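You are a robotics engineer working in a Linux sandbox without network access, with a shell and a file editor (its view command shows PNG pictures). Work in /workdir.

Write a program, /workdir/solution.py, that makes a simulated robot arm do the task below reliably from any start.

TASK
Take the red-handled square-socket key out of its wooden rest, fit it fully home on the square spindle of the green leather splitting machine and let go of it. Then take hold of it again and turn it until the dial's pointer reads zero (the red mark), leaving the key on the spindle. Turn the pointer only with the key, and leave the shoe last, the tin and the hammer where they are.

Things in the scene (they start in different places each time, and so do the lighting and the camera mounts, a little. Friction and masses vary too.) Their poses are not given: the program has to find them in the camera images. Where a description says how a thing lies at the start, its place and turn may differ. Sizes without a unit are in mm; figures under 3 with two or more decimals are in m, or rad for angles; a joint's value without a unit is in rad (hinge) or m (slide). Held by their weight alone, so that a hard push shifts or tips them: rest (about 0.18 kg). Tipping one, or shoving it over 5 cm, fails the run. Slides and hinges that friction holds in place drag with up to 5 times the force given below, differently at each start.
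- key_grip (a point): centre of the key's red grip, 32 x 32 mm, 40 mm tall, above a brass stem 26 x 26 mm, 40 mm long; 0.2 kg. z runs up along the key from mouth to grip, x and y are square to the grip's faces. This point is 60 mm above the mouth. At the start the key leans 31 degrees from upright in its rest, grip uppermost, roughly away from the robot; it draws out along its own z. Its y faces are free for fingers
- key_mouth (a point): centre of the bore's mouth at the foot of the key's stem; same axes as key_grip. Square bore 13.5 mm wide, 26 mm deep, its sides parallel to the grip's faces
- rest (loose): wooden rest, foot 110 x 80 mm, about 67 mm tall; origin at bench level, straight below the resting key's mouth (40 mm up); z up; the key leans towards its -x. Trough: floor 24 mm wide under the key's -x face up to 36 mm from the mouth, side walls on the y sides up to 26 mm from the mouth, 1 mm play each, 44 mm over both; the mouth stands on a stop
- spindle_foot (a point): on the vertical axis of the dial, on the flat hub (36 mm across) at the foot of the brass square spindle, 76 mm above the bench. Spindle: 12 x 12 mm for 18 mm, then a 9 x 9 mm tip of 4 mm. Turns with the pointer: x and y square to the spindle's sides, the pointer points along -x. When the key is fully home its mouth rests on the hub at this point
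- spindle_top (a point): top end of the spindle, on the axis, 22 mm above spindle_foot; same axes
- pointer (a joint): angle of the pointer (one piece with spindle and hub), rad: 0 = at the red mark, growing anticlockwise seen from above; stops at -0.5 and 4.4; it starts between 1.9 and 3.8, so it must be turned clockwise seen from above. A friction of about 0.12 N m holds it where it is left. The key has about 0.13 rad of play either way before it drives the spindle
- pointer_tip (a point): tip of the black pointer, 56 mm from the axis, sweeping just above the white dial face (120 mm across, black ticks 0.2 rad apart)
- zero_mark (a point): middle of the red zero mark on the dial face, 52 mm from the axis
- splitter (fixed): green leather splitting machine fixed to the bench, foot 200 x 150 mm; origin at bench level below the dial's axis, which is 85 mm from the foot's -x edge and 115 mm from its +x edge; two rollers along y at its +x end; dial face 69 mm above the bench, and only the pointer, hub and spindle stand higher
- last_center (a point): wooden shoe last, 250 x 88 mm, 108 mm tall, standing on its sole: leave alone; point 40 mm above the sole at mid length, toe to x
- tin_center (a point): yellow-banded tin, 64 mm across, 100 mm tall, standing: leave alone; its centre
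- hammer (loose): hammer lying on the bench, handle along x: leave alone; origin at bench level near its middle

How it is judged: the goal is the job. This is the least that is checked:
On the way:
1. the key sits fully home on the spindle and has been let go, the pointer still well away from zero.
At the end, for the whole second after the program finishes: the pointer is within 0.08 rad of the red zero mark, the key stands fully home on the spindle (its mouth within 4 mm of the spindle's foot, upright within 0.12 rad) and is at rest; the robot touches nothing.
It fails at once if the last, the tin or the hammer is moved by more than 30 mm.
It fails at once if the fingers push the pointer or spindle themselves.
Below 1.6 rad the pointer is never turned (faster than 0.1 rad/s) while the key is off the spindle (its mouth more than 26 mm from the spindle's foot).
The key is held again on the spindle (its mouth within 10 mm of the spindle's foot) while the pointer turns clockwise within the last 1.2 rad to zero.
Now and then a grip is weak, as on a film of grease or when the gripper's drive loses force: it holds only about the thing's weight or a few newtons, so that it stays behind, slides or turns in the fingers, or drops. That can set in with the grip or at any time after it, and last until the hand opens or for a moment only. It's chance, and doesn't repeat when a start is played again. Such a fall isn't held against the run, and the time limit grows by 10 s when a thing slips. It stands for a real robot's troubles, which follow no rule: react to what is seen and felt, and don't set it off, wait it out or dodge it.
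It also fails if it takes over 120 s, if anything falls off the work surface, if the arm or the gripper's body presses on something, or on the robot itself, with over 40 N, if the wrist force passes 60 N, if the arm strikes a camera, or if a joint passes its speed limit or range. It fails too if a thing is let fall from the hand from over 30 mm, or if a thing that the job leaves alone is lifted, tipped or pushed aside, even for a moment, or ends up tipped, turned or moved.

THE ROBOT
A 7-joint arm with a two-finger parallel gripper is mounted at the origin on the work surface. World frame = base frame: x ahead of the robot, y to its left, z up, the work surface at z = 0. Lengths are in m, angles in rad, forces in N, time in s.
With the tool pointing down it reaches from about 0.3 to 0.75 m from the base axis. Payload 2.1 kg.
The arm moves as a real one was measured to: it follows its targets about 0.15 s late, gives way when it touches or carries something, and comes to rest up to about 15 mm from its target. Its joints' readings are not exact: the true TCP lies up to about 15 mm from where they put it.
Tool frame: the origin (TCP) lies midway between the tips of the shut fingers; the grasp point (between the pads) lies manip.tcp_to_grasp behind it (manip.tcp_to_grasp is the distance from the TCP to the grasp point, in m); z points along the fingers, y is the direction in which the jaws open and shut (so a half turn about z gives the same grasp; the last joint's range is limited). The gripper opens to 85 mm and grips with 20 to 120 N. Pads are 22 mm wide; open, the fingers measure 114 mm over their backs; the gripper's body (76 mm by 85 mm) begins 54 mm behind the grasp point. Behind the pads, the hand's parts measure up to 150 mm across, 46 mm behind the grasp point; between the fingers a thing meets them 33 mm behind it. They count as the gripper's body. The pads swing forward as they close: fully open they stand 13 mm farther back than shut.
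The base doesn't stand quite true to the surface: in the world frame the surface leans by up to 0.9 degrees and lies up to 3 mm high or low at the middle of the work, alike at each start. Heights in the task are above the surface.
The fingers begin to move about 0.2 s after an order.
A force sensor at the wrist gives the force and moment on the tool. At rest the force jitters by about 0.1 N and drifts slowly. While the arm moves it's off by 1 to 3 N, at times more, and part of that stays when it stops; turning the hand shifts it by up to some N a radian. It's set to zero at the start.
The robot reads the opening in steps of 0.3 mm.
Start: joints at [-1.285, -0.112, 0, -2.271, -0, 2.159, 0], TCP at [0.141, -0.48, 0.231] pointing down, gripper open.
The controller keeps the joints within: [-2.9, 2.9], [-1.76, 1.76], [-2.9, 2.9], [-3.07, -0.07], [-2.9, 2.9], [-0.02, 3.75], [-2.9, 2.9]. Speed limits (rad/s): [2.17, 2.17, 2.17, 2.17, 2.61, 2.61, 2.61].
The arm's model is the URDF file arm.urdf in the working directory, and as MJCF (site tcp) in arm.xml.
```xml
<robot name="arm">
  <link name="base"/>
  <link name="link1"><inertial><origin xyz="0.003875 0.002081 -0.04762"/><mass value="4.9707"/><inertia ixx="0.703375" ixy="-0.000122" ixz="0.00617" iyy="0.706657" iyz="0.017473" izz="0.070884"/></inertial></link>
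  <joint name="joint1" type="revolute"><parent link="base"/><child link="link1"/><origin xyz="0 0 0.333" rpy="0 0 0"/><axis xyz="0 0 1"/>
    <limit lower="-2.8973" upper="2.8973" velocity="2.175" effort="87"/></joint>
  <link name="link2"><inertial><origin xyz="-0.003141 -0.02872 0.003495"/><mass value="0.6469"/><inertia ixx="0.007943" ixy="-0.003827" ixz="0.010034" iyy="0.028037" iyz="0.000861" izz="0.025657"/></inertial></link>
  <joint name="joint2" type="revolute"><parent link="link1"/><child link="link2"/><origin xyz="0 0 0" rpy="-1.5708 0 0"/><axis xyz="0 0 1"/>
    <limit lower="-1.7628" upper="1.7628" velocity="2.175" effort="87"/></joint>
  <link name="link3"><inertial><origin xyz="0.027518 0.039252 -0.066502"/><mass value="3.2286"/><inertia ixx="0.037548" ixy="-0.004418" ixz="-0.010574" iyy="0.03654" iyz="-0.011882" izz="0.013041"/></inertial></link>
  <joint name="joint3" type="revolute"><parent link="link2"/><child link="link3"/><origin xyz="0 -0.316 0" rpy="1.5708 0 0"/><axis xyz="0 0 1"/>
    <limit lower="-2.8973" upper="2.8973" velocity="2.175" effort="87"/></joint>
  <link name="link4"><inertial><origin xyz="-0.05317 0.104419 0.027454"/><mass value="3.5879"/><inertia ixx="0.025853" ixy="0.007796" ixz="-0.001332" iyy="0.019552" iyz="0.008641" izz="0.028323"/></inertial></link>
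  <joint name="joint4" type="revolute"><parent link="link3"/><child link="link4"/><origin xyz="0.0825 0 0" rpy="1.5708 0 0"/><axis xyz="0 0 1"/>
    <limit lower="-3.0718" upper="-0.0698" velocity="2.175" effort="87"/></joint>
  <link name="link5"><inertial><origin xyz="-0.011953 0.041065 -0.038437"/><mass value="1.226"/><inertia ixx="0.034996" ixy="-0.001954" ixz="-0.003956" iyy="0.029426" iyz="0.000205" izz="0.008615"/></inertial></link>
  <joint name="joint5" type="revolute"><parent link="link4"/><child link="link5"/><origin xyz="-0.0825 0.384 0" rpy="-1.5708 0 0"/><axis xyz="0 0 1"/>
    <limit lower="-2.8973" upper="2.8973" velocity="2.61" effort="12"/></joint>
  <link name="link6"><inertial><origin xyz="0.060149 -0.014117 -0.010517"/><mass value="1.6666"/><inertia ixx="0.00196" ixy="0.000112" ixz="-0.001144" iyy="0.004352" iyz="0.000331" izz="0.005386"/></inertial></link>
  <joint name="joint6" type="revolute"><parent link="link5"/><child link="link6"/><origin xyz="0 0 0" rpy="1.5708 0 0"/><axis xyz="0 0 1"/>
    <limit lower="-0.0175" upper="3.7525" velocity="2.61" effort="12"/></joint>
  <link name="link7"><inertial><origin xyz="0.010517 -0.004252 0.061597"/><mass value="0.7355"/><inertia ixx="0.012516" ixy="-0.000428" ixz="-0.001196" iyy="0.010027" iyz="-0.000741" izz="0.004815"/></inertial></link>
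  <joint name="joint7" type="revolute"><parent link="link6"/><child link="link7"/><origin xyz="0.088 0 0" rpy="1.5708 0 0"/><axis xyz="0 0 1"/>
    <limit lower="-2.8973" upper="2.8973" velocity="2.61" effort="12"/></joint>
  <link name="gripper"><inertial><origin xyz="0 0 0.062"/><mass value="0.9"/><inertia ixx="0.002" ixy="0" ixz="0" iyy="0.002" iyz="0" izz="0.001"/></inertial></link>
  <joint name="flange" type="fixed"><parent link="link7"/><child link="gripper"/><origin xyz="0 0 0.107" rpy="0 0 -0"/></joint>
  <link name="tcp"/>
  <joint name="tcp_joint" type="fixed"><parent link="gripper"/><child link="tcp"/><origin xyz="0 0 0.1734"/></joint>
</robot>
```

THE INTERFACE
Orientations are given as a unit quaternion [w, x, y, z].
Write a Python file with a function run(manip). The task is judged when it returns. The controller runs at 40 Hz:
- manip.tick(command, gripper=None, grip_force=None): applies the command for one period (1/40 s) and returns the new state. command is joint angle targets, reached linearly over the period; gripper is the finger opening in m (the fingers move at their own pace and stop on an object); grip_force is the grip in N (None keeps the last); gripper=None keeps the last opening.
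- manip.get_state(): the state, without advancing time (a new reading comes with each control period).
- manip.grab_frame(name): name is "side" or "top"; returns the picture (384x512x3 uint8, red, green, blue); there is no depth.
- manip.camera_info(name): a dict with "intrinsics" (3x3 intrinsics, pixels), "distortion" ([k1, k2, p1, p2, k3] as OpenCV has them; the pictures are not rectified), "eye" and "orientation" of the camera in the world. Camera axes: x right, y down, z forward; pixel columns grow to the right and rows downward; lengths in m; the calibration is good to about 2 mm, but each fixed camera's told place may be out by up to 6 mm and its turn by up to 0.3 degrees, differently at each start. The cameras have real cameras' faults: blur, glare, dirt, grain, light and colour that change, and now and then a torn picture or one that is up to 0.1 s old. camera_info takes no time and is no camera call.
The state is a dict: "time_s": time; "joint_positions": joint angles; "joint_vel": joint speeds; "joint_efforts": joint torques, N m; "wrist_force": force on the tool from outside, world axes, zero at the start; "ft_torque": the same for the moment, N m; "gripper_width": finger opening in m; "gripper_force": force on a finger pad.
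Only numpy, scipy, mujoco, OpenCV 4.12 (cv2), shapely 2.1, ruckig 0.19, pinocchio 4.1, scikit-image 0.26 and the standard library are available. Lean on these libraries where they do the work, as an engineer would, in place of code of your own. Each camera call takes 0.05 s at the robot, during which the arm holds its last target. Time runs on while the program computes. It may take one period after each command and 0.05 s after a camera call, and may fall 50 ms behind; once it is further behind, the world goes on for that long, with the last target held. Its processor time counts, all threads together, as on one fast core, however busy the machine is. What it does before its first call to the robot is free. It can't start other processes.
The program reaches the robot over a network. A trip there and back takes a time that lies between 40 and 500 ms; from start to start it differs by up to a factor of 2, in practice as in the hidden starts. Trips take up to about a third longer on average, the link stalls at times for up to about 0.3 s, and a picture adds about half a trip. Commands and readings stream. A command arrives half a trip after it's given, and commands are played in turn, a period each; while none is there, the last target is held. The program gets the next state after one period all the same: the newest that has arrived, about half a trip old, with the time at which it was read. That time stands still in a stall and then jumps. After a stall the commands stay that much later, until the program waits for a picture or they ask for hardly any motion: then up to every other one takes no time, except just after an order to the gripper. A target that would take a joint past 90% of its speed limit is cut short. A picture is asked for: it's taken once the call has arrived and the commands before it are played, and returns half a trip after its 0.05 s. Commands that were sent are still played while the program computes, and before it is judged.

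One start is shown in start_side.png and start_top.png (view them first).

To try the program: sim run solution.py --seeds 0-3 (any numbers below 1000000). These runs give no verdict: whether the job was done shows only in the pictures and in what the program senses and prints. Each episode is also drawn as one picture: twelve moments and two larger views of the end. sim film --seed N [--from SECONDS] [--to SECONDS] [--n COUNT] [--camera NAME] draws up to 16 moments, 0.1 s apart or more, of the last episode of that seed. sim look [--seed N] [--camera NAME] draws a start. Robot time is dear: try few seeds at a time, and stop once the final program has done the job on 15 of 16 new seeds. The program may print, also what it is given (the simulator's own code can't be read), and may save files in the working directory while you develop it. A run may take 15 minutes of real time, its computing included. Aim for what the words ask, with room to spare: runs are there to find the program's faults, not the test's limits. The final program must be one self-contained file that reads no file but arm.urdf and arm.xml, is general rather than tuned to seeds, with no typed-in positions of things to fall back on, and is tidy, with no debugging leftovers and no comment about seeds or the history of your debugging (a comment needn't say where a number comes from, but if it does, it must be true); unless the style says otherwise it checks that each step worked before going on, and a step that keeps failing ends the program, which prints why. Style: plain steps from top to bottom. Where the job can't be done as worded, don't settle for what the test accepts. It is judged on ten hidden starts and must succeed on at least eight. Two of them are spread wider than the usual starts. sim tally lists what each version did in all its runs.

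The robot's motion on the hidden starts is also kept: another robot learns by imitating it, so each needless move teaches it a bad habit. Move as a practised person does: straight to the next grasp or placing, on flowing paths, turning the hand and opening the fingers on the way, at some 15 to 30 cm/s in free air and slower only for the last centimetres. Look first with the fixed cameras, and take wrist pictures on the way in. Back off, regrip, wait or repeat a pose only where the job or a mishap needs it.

View /workdir/start_side.png

View /workdir/start_top.png

```bash
cd /workdir; ls -la; cat arm.xml; sim --help; nproc; python -V
```

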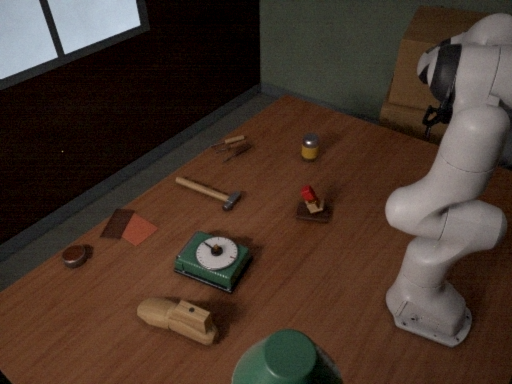

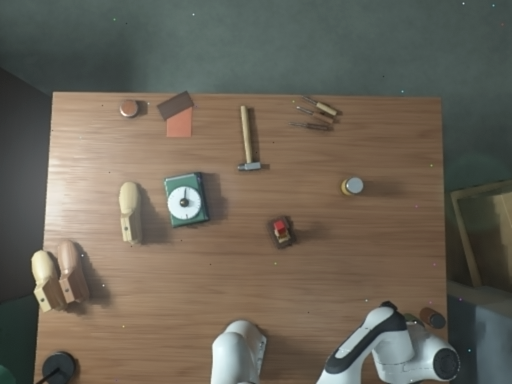

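```text
total 504
drwxr-xr-x  3 agent agent   4096 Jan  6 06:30 .
drwxr-xr-x 23 root  root    4096 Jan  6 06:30 ..
-rw-r--r--  1 agent agent   3563 Jan  1  1970 arm.urdf
-rw-r--r--  1 agent agent   2535 Jan  1  1970 arm.xml
drwxr-xr-x  2 agent agent   4096 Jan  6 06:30 pics
-rw-r--r--  1 agent agent 293837 Jan  1  1970 start_side.png
-rw-r--r--  1 agent agent 198694 Jan  1  1970 start_top.png
<mujoco model="arm">
  <compiler angle="radian" eulerseq="XYZ"/>
  <worldbody>
    <body name="link1" pos="0 0 0.333" euler="0 0 0">
      <joint name="joint1" axis="0 0 1" range="-2.8973 2.8973" armature="0.135"/>
      <inertial pos="0.003875 0.002081 -0.04762" mass="4.9707" fullinertia="0.703375 0.706657 0.070884 -0.000122 0.00617 0.017473"/>
      <body name="link2" pos="0 0 0" euler="-1.5708 0 0">
        <joint name="joint2" axis="0 0 1" range="-1.7628 1.7628" armature="0.271"/>
        <inertial pos="-0.003141 -0.02872 0.003495" mass="0.6469" fullinertia="0.007943 0.028037 0.025657 -0.003827 0.010034 0.000861"/>
        <body name="link3" pos="0 -0.316 0" euler="1.5708 0 0">
          <joint name="joint3" axis="0 0 1" range="-2.8973 2.8973" armature="0.0984"/>
          <inertial pos="0.027518 0.039252 -0.066502" mass="3.2286" fullinertia="0.037548 0.03654 0.013041 -0.004418 -0.010574 -0.011882"/>
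          <body name="link4" pos="0.0825 0 0" euler="1.5708 0 0">
            <joint name="joint4" axis="0 0 1" range="-3.0718 -0.0698" armature="0.0771"/>
            <inertial pos="-0.05317 0.104419 0.027454" mass="3.5879" fullinertia="0.025853 0.019552 0.028323 0.007796 -0.001332 0.008641"/>
            <body name="link5" pos="-0.0825 0.384 0" euler="-1.5708 0 0">
              <joint name="joint5" axis="0 0 1" range="-2.8973 2.8973" armature="0.0378"/>
              <inertial pos="-0.011953 0.041065 -0.038437" mass="1.226" fullinertia="0.034996 0.029426 0.008615 -0.001954 -0.003956 0.000205"/>
              <body name="link6" pos="0 0 0" euler="1.5708 0 0">
                <joint name="joint6" axis="0 0 1" range="-0.0175 3.7525" armature="0.0402"/>
                <inertial pos="0.060149 -0.014117 -0.010517" mass="1.6666" fullinertia="0.00196 0.004352 0.005386 0.000112 -0.001144 0.000331"/>
                <body name="link7" pos="0.088 0 0" euler="1.5708 0 0">
                  <joint name="joint7" axis="0 0 1" range="-2.8973 2.8973" armature="0.0228"/>
                  <inertial pos="0.010517 -0.004252 0.061597" mass="0.7355" fullinertia="0.012516 0.010027 0.004815 -0.000428 -0.001196 -0.000741"/>
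                  <body name="gripper" pos="0 0 0.107" euler="0 0 -0">
                    <inertial pos="0 0 0.062" mass="0.9" diaginertia="0.002 0.002 0.001"/>
                    <site name="tcp" pos="0 0 0.1734"/>
                  </body>
                </body>
              </body>
            </body>
          </body>
        </body>
      </body>
    </body>
  </worldbody>
</mujoco>usage: sim [-h] {run,look,film,tally} ...

positional arguments:
  {run,look,film,tally}

options:
  -h, --help            show this help message and exit
4
Python 3.13.15
```

```bash
cd /workdir; for c in run look film tally; do sim $c --help; done; ls pics; sim tally; cat arm.urdf | tail -8
```

```bash
cd /workdir; python -c "
import cv2
a=cv2.imread('start_side.png');b=cv2.imread('start_top.png')
r=lambda im,x,y,s:cv2.resize(im[y-s:y+s,x-s:x+s],(600,600),interpolation=cv2.INTER_CUBIC)
import numpy as np
cv2.imwrite('/tmp/z.png',np.vstack([np.hstack([r(a,215,258,45),r(a,313,203,25)]),np.hstack([r(b,186,200,35),r(b,281,231,25)])]))"
```

View /tmp/z.png

```text
usage: sim run [-h] [--seeds SEEDS] [--film] program

positional arguments:
  program

options:
  -h, --help     show this help message and exit
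  --seeds SEEDS
  --film
usage: sim look [-h] [--seed SEED] [--camera CAMERA]

options:
  -h, --help       show this help message and exit
  --seed SEED
  --camera CAMERA
usage: sim film [-h] [--seed SEED] [--from START] [--to STOP] [--n N]
                [--camera CAMERA]

options:
  -h, --help       show this help message and exit
  --seed SEED
  --from START
  --to STOP
  --n N
  --camera CAMERA
usage: sim tally [-h] [program]

positional arguments:
  program

options:
  -h, --help  show this help message and exit
no runs yet
  <link name="link7"><inertial><origin xyz="0.010517 -0.004252 0.061597"/><mass value="0.7355"/><inertia ixx="0.012516" ixy="-0.000428" ixz="-0.001196" iyy="0.010027" iyz="-0.000741" izz="0.004815"/></inertial></link>
  <joint name="joint7" type="revolute"><parent link="link6"/><child link="link7"/><origin xyz="0.088 0 0" rpy="1.5708 0 0"/><axis xyz="0 0 1"/>
    <limit lower="-2.8973" upper="2.8973" velocity="2.61" effort="12"/></joint>
  <link name="gripper"><inertial><origin xyz="0 0 0.062"/><mass value="0.9"/><inertia ixx="0.002" ixy="0" ixz="0" iyy="0.002" iyz="0" izz="0.001"/></inertial></link>
  <joint name="flange" type="fixed"><parent link="link7"/><child link="gripper"/><origin xyz="0 0 0.107" rpy="0 0 -0"/></joint>
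  <link name="tcp"/>
  <joint name="tcp_joint" type="fixed"><parent link="gripper"/><child link="tcp"/><origin xyz="0 0 0.1734"/></joint>
</robot>
```

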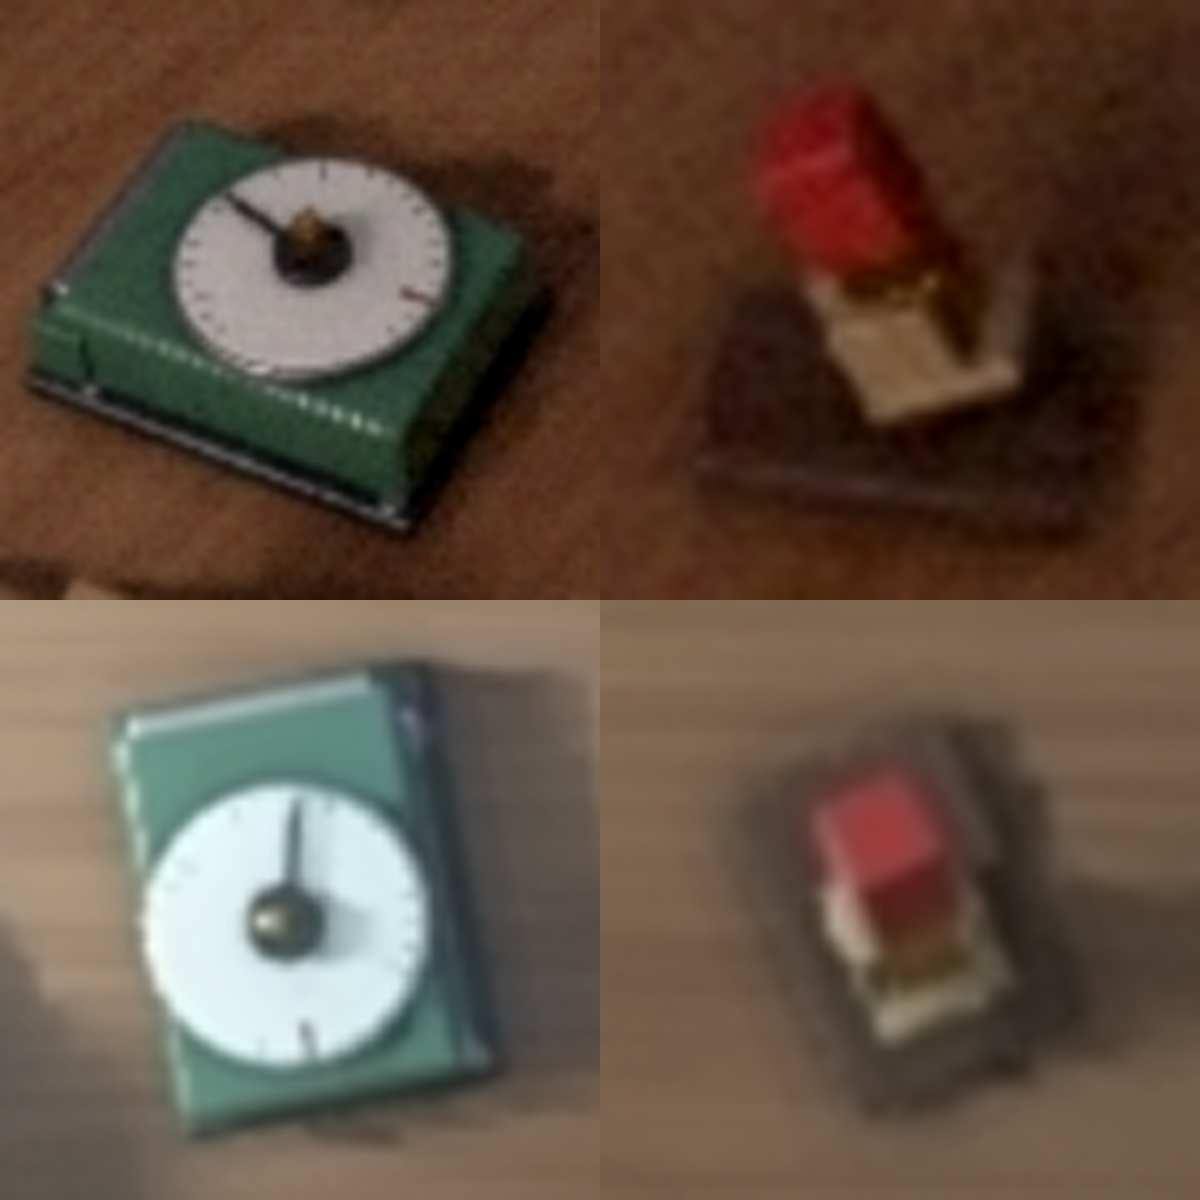

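```bash
mkdir -p /workdir/dev/data; cd /workdir; cat > dev/grab.py <<'E'
import numpy as np, pickle, time, glob
def run(manip):
    d={'info':{c:manip.camera_info(c) for c in('side','top')},'fr':{'side':[],'top':[]},'s':manip.get_state()}
    ts=[]
    for i in range(3):
        for c in('side','top'):
            d['fr'][c].append(manip.grab_frame(c)); ts.append(manip.get_state()['time_s'])
    print(d['info'],d['s'],ts,manip.tcp_to_grasp,[a for a in dir(manip) if not a.startswith('_')])
    pickle.dump(d,open('dev/data/g%d.pkl'%time.time_ns(),'wb'))
E
time sim run dev/grab.py --seeds 0-1; ls dev/data pics
```

```text
seed 0: ran (3.18 s)
  peaks (forces smoothed over 0.04 s; joint_speed as a share of its limit): {'wrist_N': 0.06, 'joint_speed': 0.0}
  printed:
    {'side': {'intrinsics': array([[428.856,   0.   , 255.5  ],
           [  0.   , 428.856, 191.5  ],
           [  0.   ,   0.   ,   1.   ]]), 'distortion': array([0., 0., 0., 0., 0.]), 'eye': array([-0.08029961,  0.80851072,  1.01633471]), 'orientation': array([ 0.12930194, -0.30657493,  0.85500347, -0.39782143])}, 'top': {'intrinsics': array([[350.67733333,   0.        , 255.5       ],
           [  0.        , 350.67733333, 191.5       ],
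           [  0.        ,   0.        ,   1.        ]]), 'distortion': array([-0.05,  0.06,  0.  ,  0.  ,  0.  ]), 'eye': array([ 0.47666766, -0.05882223,  1.37393435]), 'orientation': array([ 0.03109674, -0.703823  ,  0.70899818, -0.03142852])}} {'time_s': 0.0, 'joint_positions': array([-1.28500631e+00, -1.07943841e-01,  1.23074702e-05, -2.27039073e+00,
           -2.42304191e-07,  2.15930077e+00,  1.21684249e-05]), 'joint_vel': array([-3.15049750e-03, -1.62481665e-03, -3.00300766e-03, -2.82562415e-04,
            1.61705753e-03,  4.51479885e-03,  2.15382558e-05]), 'joint_efforts': array([  0.29638604, -26.873497  ,   0.23498192,  22.88807892,
             0.58242829,   2.54015582,  -0.05410995]), 'wrist_force': array([0., 0., 0.]), 'ft_torque': array([-0.00235018, -0.00152018, -0.00353504]), 'gripper_force': 0.0, 'gripper_width': 0.085344} [0.2167, 0.5417, 0.8667, 1.175, 1.475, 1.8] 0.0187 ['IKError', 'camera_info', 'get_state', 'grab_frame', 'tcp_to_grasp', 'tick']
seed 1: ran (3.43 s)
  peaks (forces smoothed over 0.04 s; joint_speed as a share of its limit): {'wrist_N': 0.06, 'joint_speed': 0.0}
  printed:
    {'side': {'intrinsics': array([[428.856,   0.   , 255.5  ],
           [  0.   , 428.856, 191.5  ],
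           [  0.   ,   0.   ,   1.   ]]), 'distortion': array([0., 0., 0., 0., 0.]), 'eye': array([-0.08088971,  0.82315518,  1.03185957]), 'orientation': array([ 0.13565564, -0.28835412,  0.86237996, -0.39338308])}, 'top': {'intrinsics': array([[350.67733333,   0.        , 255.5       ],
           [  0.        , 350.67733333, 191.5       ],
           [  0.        ,   0.        ,   1.        ]]), 'distortion': array([-0.05,  0.06,  0.  ,  0.  ,  0.  ]), 'eye': array([ 0.45855657, -0.04860121,  1.39589871]), 'orientation': array([ 0.03472905, -0.69897369,  0.71354498, -0.03291244])}} {'time_s': 0.0, 'joint_positions': array([-1.28499856e+00, -1.07936736e-01,  1.49458800e-06, -2.27039844e+00,
            1.94795162e-06,  2.15932128e+00, -3.15684553e-06]), 'joint_vel': array([-0.00271834, -0.0005273 ,  0.00263527,  0.00227403,  0.00198802,
            0.00227159,  0.0008682 ]), 'joint_efforts': array([  0.29868939, -26.85635788,   0.24322132,  22.90848114,
             0.59769561,   2.54673844,  -0.0543783 ]), 'wrist_force': array([0., 0., 0.]), 'ft_torque': array([ 0.00348841, -0.00798133,  0.00236136]), 'gripper_force': 0.0, 'gripper_width': 0.085344} [0.2417, 0.5917, 0.975, 1.325, 1.6917, 2.025] 0.0187 ['IKError', 'camera_info', 'get_state', 'grab_frame', 'tcp_to_grasp', 'tick']
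2 run
dev/data:
g1799217073809448719.pkl
g1799217073978977669.pkl

pics:

real	0m11.230s
user	0m0.048s
sys	0m0.004s
```

```bash
cd /workdir; sed -i '/print(/d' dev/grab.py; sim run dev/grab.py --seeds 2-11 | grep seed; ls pics; cat > dev/sheet.py <<'E'
import pickle,glob,cv2,numpy as np
fs=sorted(glob.glob('dev/data/g*.pkl'))
for c in('side','top'):
    ims=[pickle.load(open(f,'rb'))['fr'][c][0][:,:,::-1] for f in fs]
    cv2.imwrite('/tmp/%s.png'%c,np.vstack([np.hstack(ims[i:i+3]) for i in range(0,12,3)]))
E
python dev/sheet.py
```

View /tmp/side.png

View /tmp/top.png

```text
seed 2: ran (3.35 s)
seed 3: ran (3.88 s)
seed 4: ran (3.19 s)
seed 5: ran (4.05 s)
seed 6: ran (4.48 s)
seed 7: ran (4.11 s)
seed 8: ran (3.48 s)
seed 9: ran (3.22 s)
seed 10: ran (4.28 s)
seed 11: ran (3.46 s)
```

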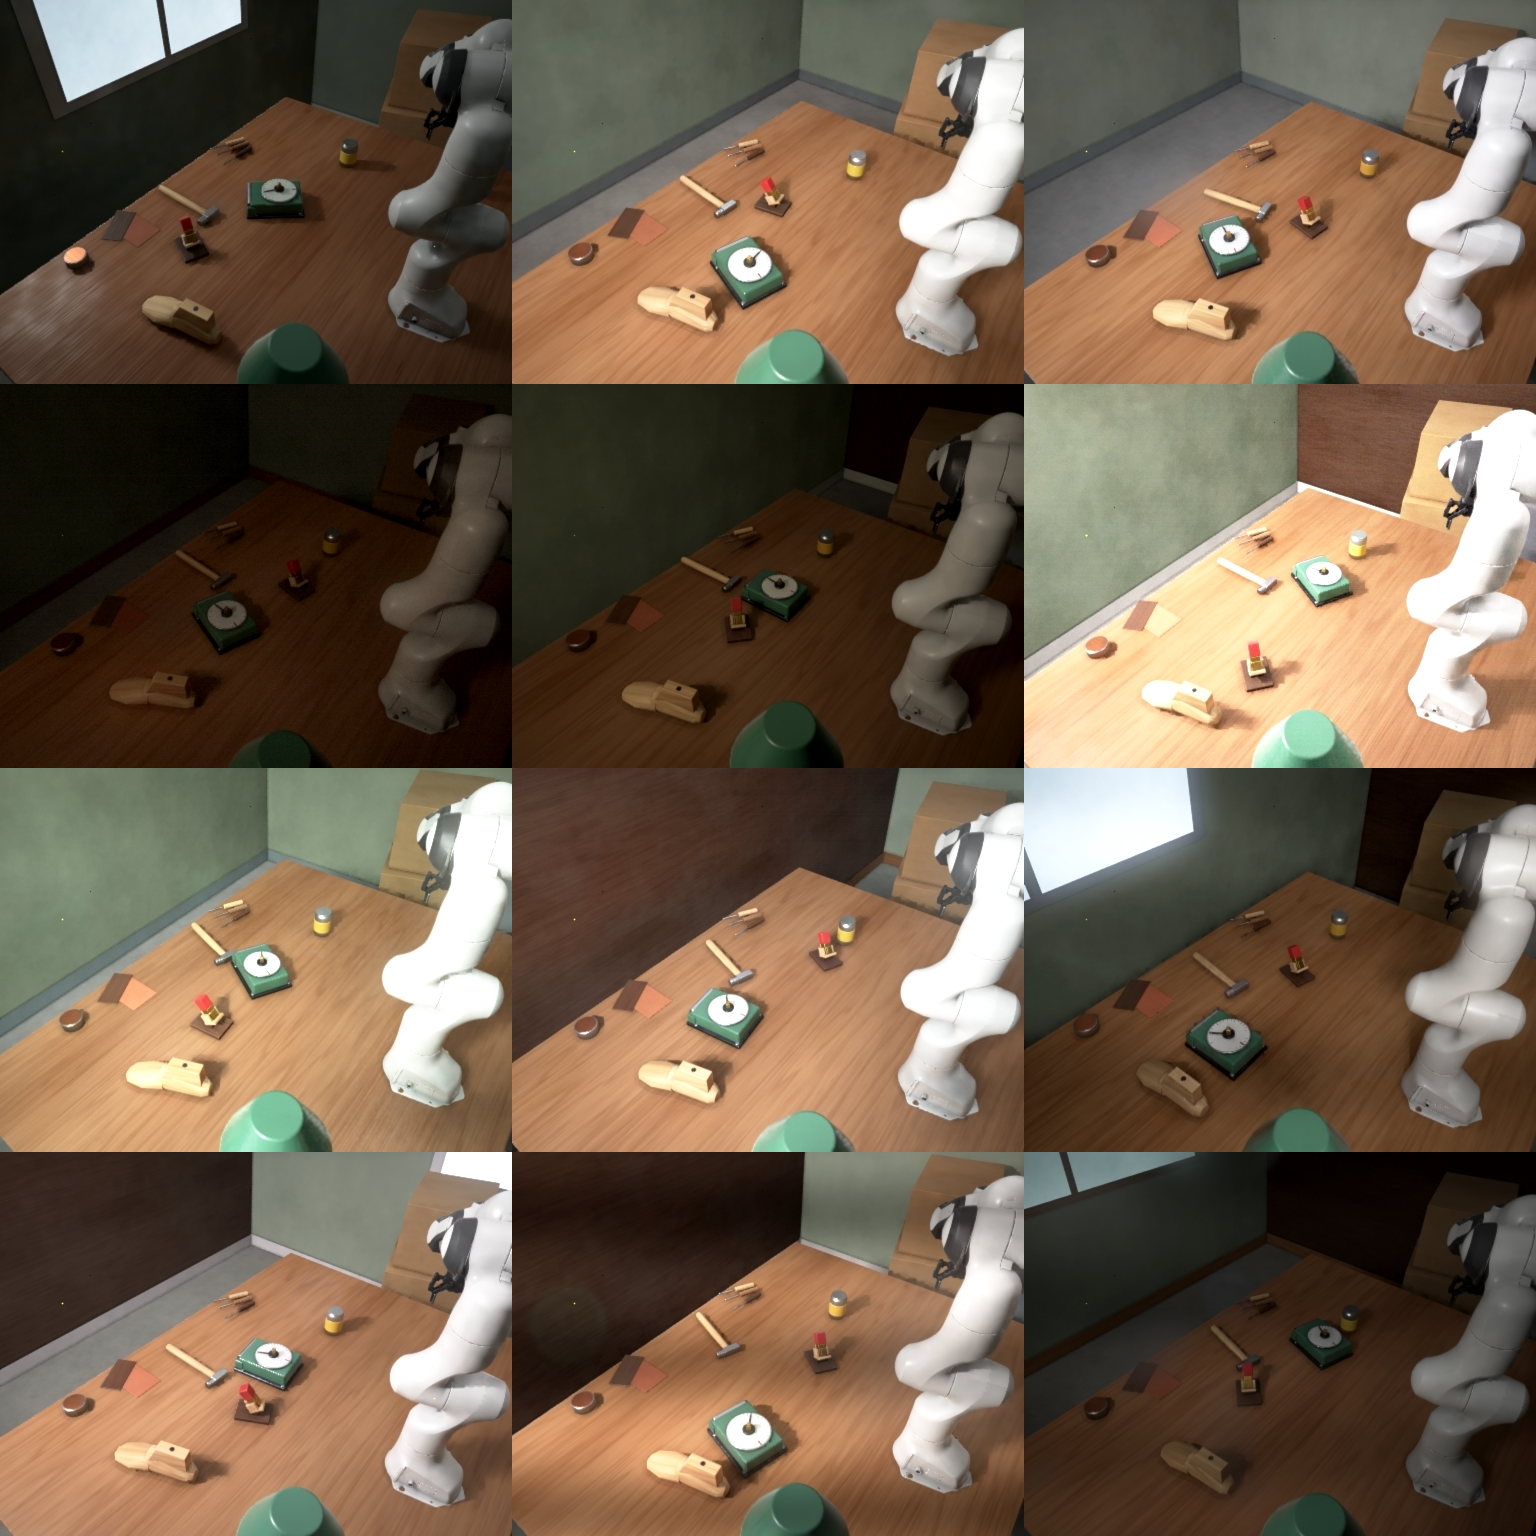

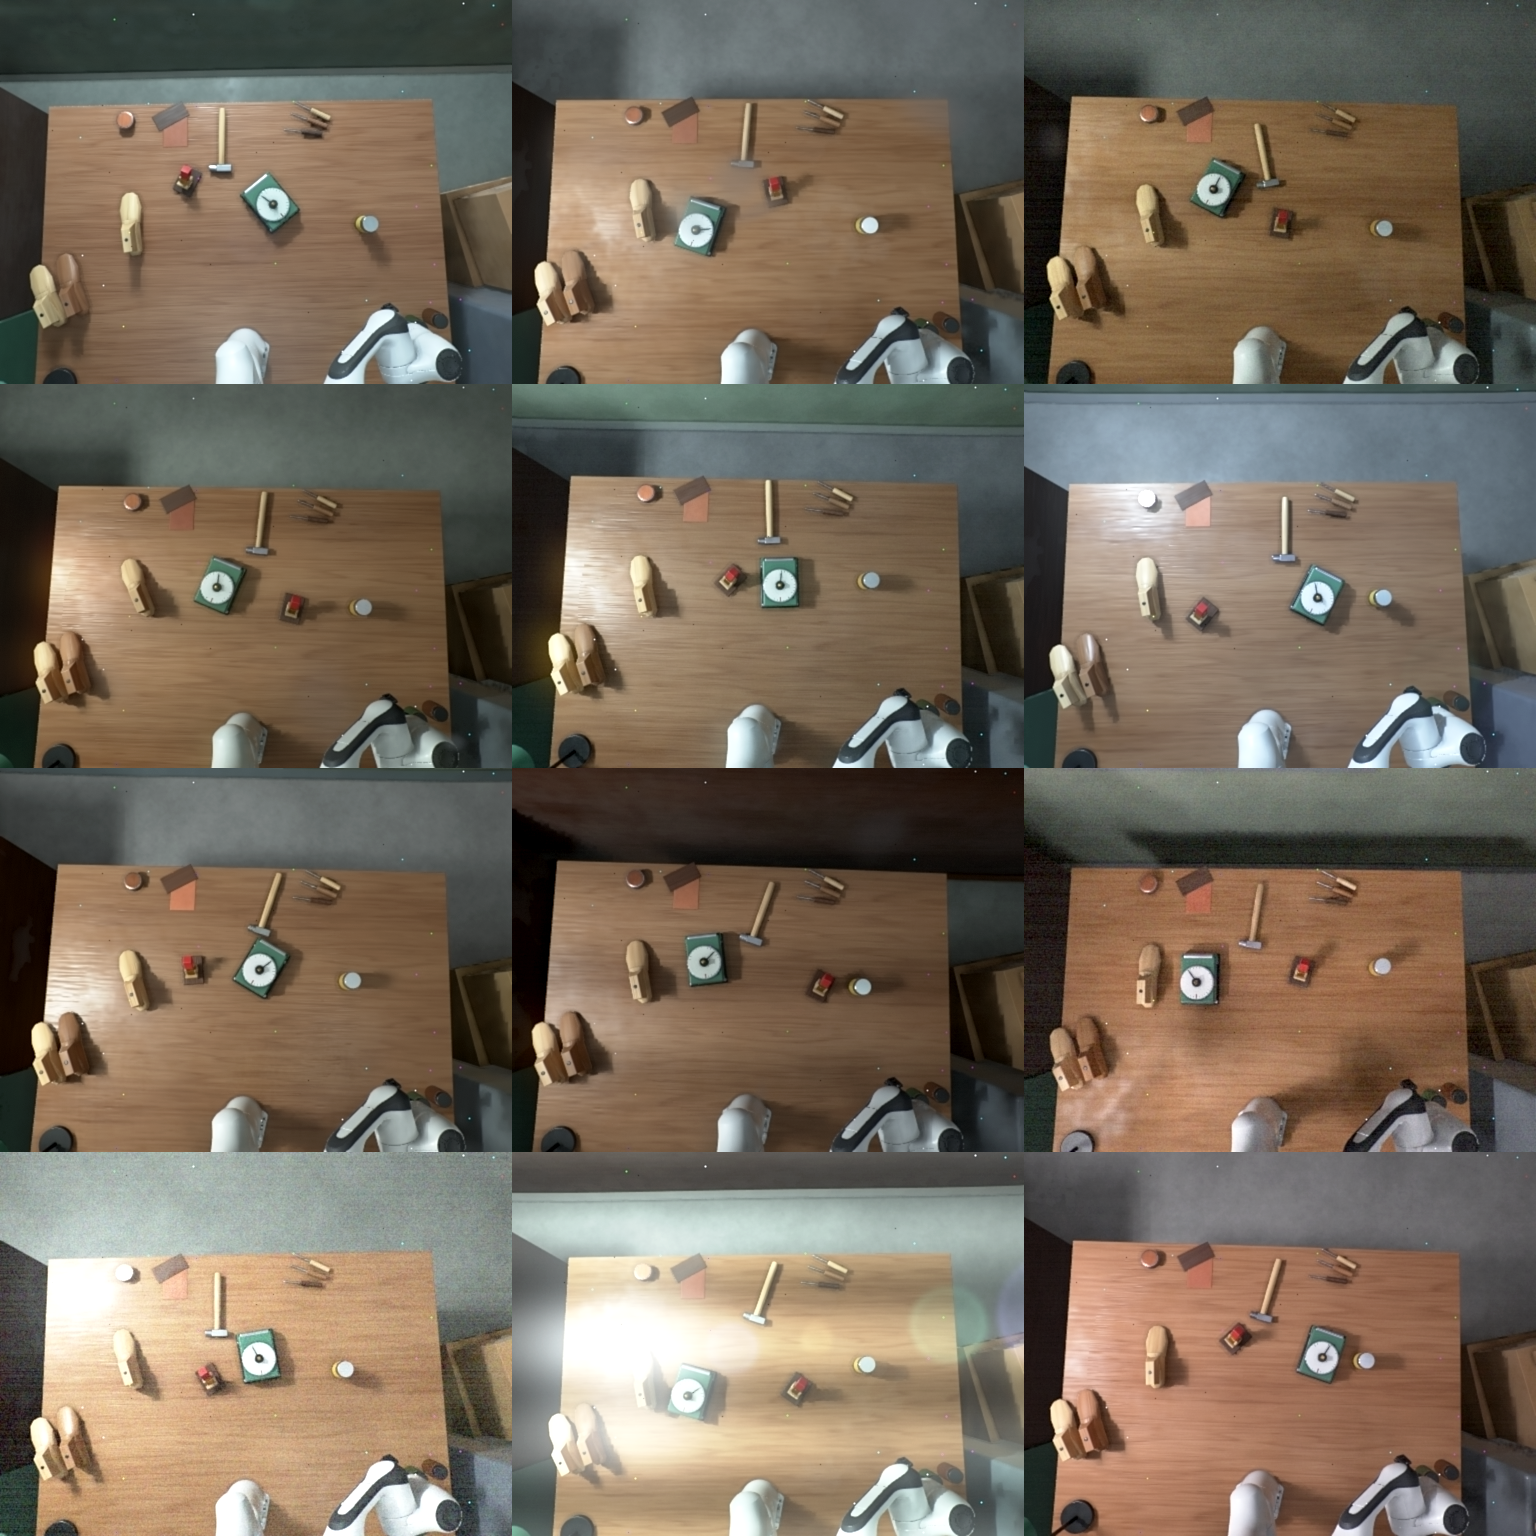

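```bash
cd /workdir; cat > dev/zoom.py <<'E'
import pickle,glob,cv2,numpy as np
fs=sorted(glob.glob('dev/data/g*.pkl'))
P={'side':[((277,192),(188,235)),((237,263),(258,196)),((205,240),(284,215)),((228,230),(296,196)),((266,203),(226,232)),((299,192),(232,280)),((262,197),(209,246)),((216,241),(313,182)),((204,266),(272,196)),((274,205),(252,252)),((237,280),(309,198)),((299,184),(223,230))],
'top':[((271,203),(186,180)),((187,229),(264,189)),((191,188),(258,222)),((220,202),(293,223)),((268,200),(218,195)),((294,212),(178,228)),((260,200),(192,200)),((193,193),(311,217)),((174,213),(278,201)),((259,206),(207,226)),((177,242),(286,235)),((298,205),(211,186))]}
def r(im,p,s):
    c=im[p[1]-s:p[1]+s,p[0]-s:p[0]+s].astype(float); c*=255/np.percentile(c,99.5)
    return cv2.resize(np.clip(c,0,255).astype('u1'),(300,300),interpolation=cv2.INTER_CUBIC)
for k,s in((0,28),(1,22)):
    t=[]
    for i,f in enumerate(fs):
        d=pickle.load(open(f,'rb'))
        t.append(np.hstack([r(np.mean(d['fr'][c],0)[:,:,::-1],P[c][i][k],s) for c in P]))
    cv2.imwrite('/tmp/z%d.png'%k,np.vstack([np.hstack(t[i:i+3]) for i in range(0,12,3)]))
E
python dev/zoom.py
```

View /tmp/z0.png

View /tmp/z1.png

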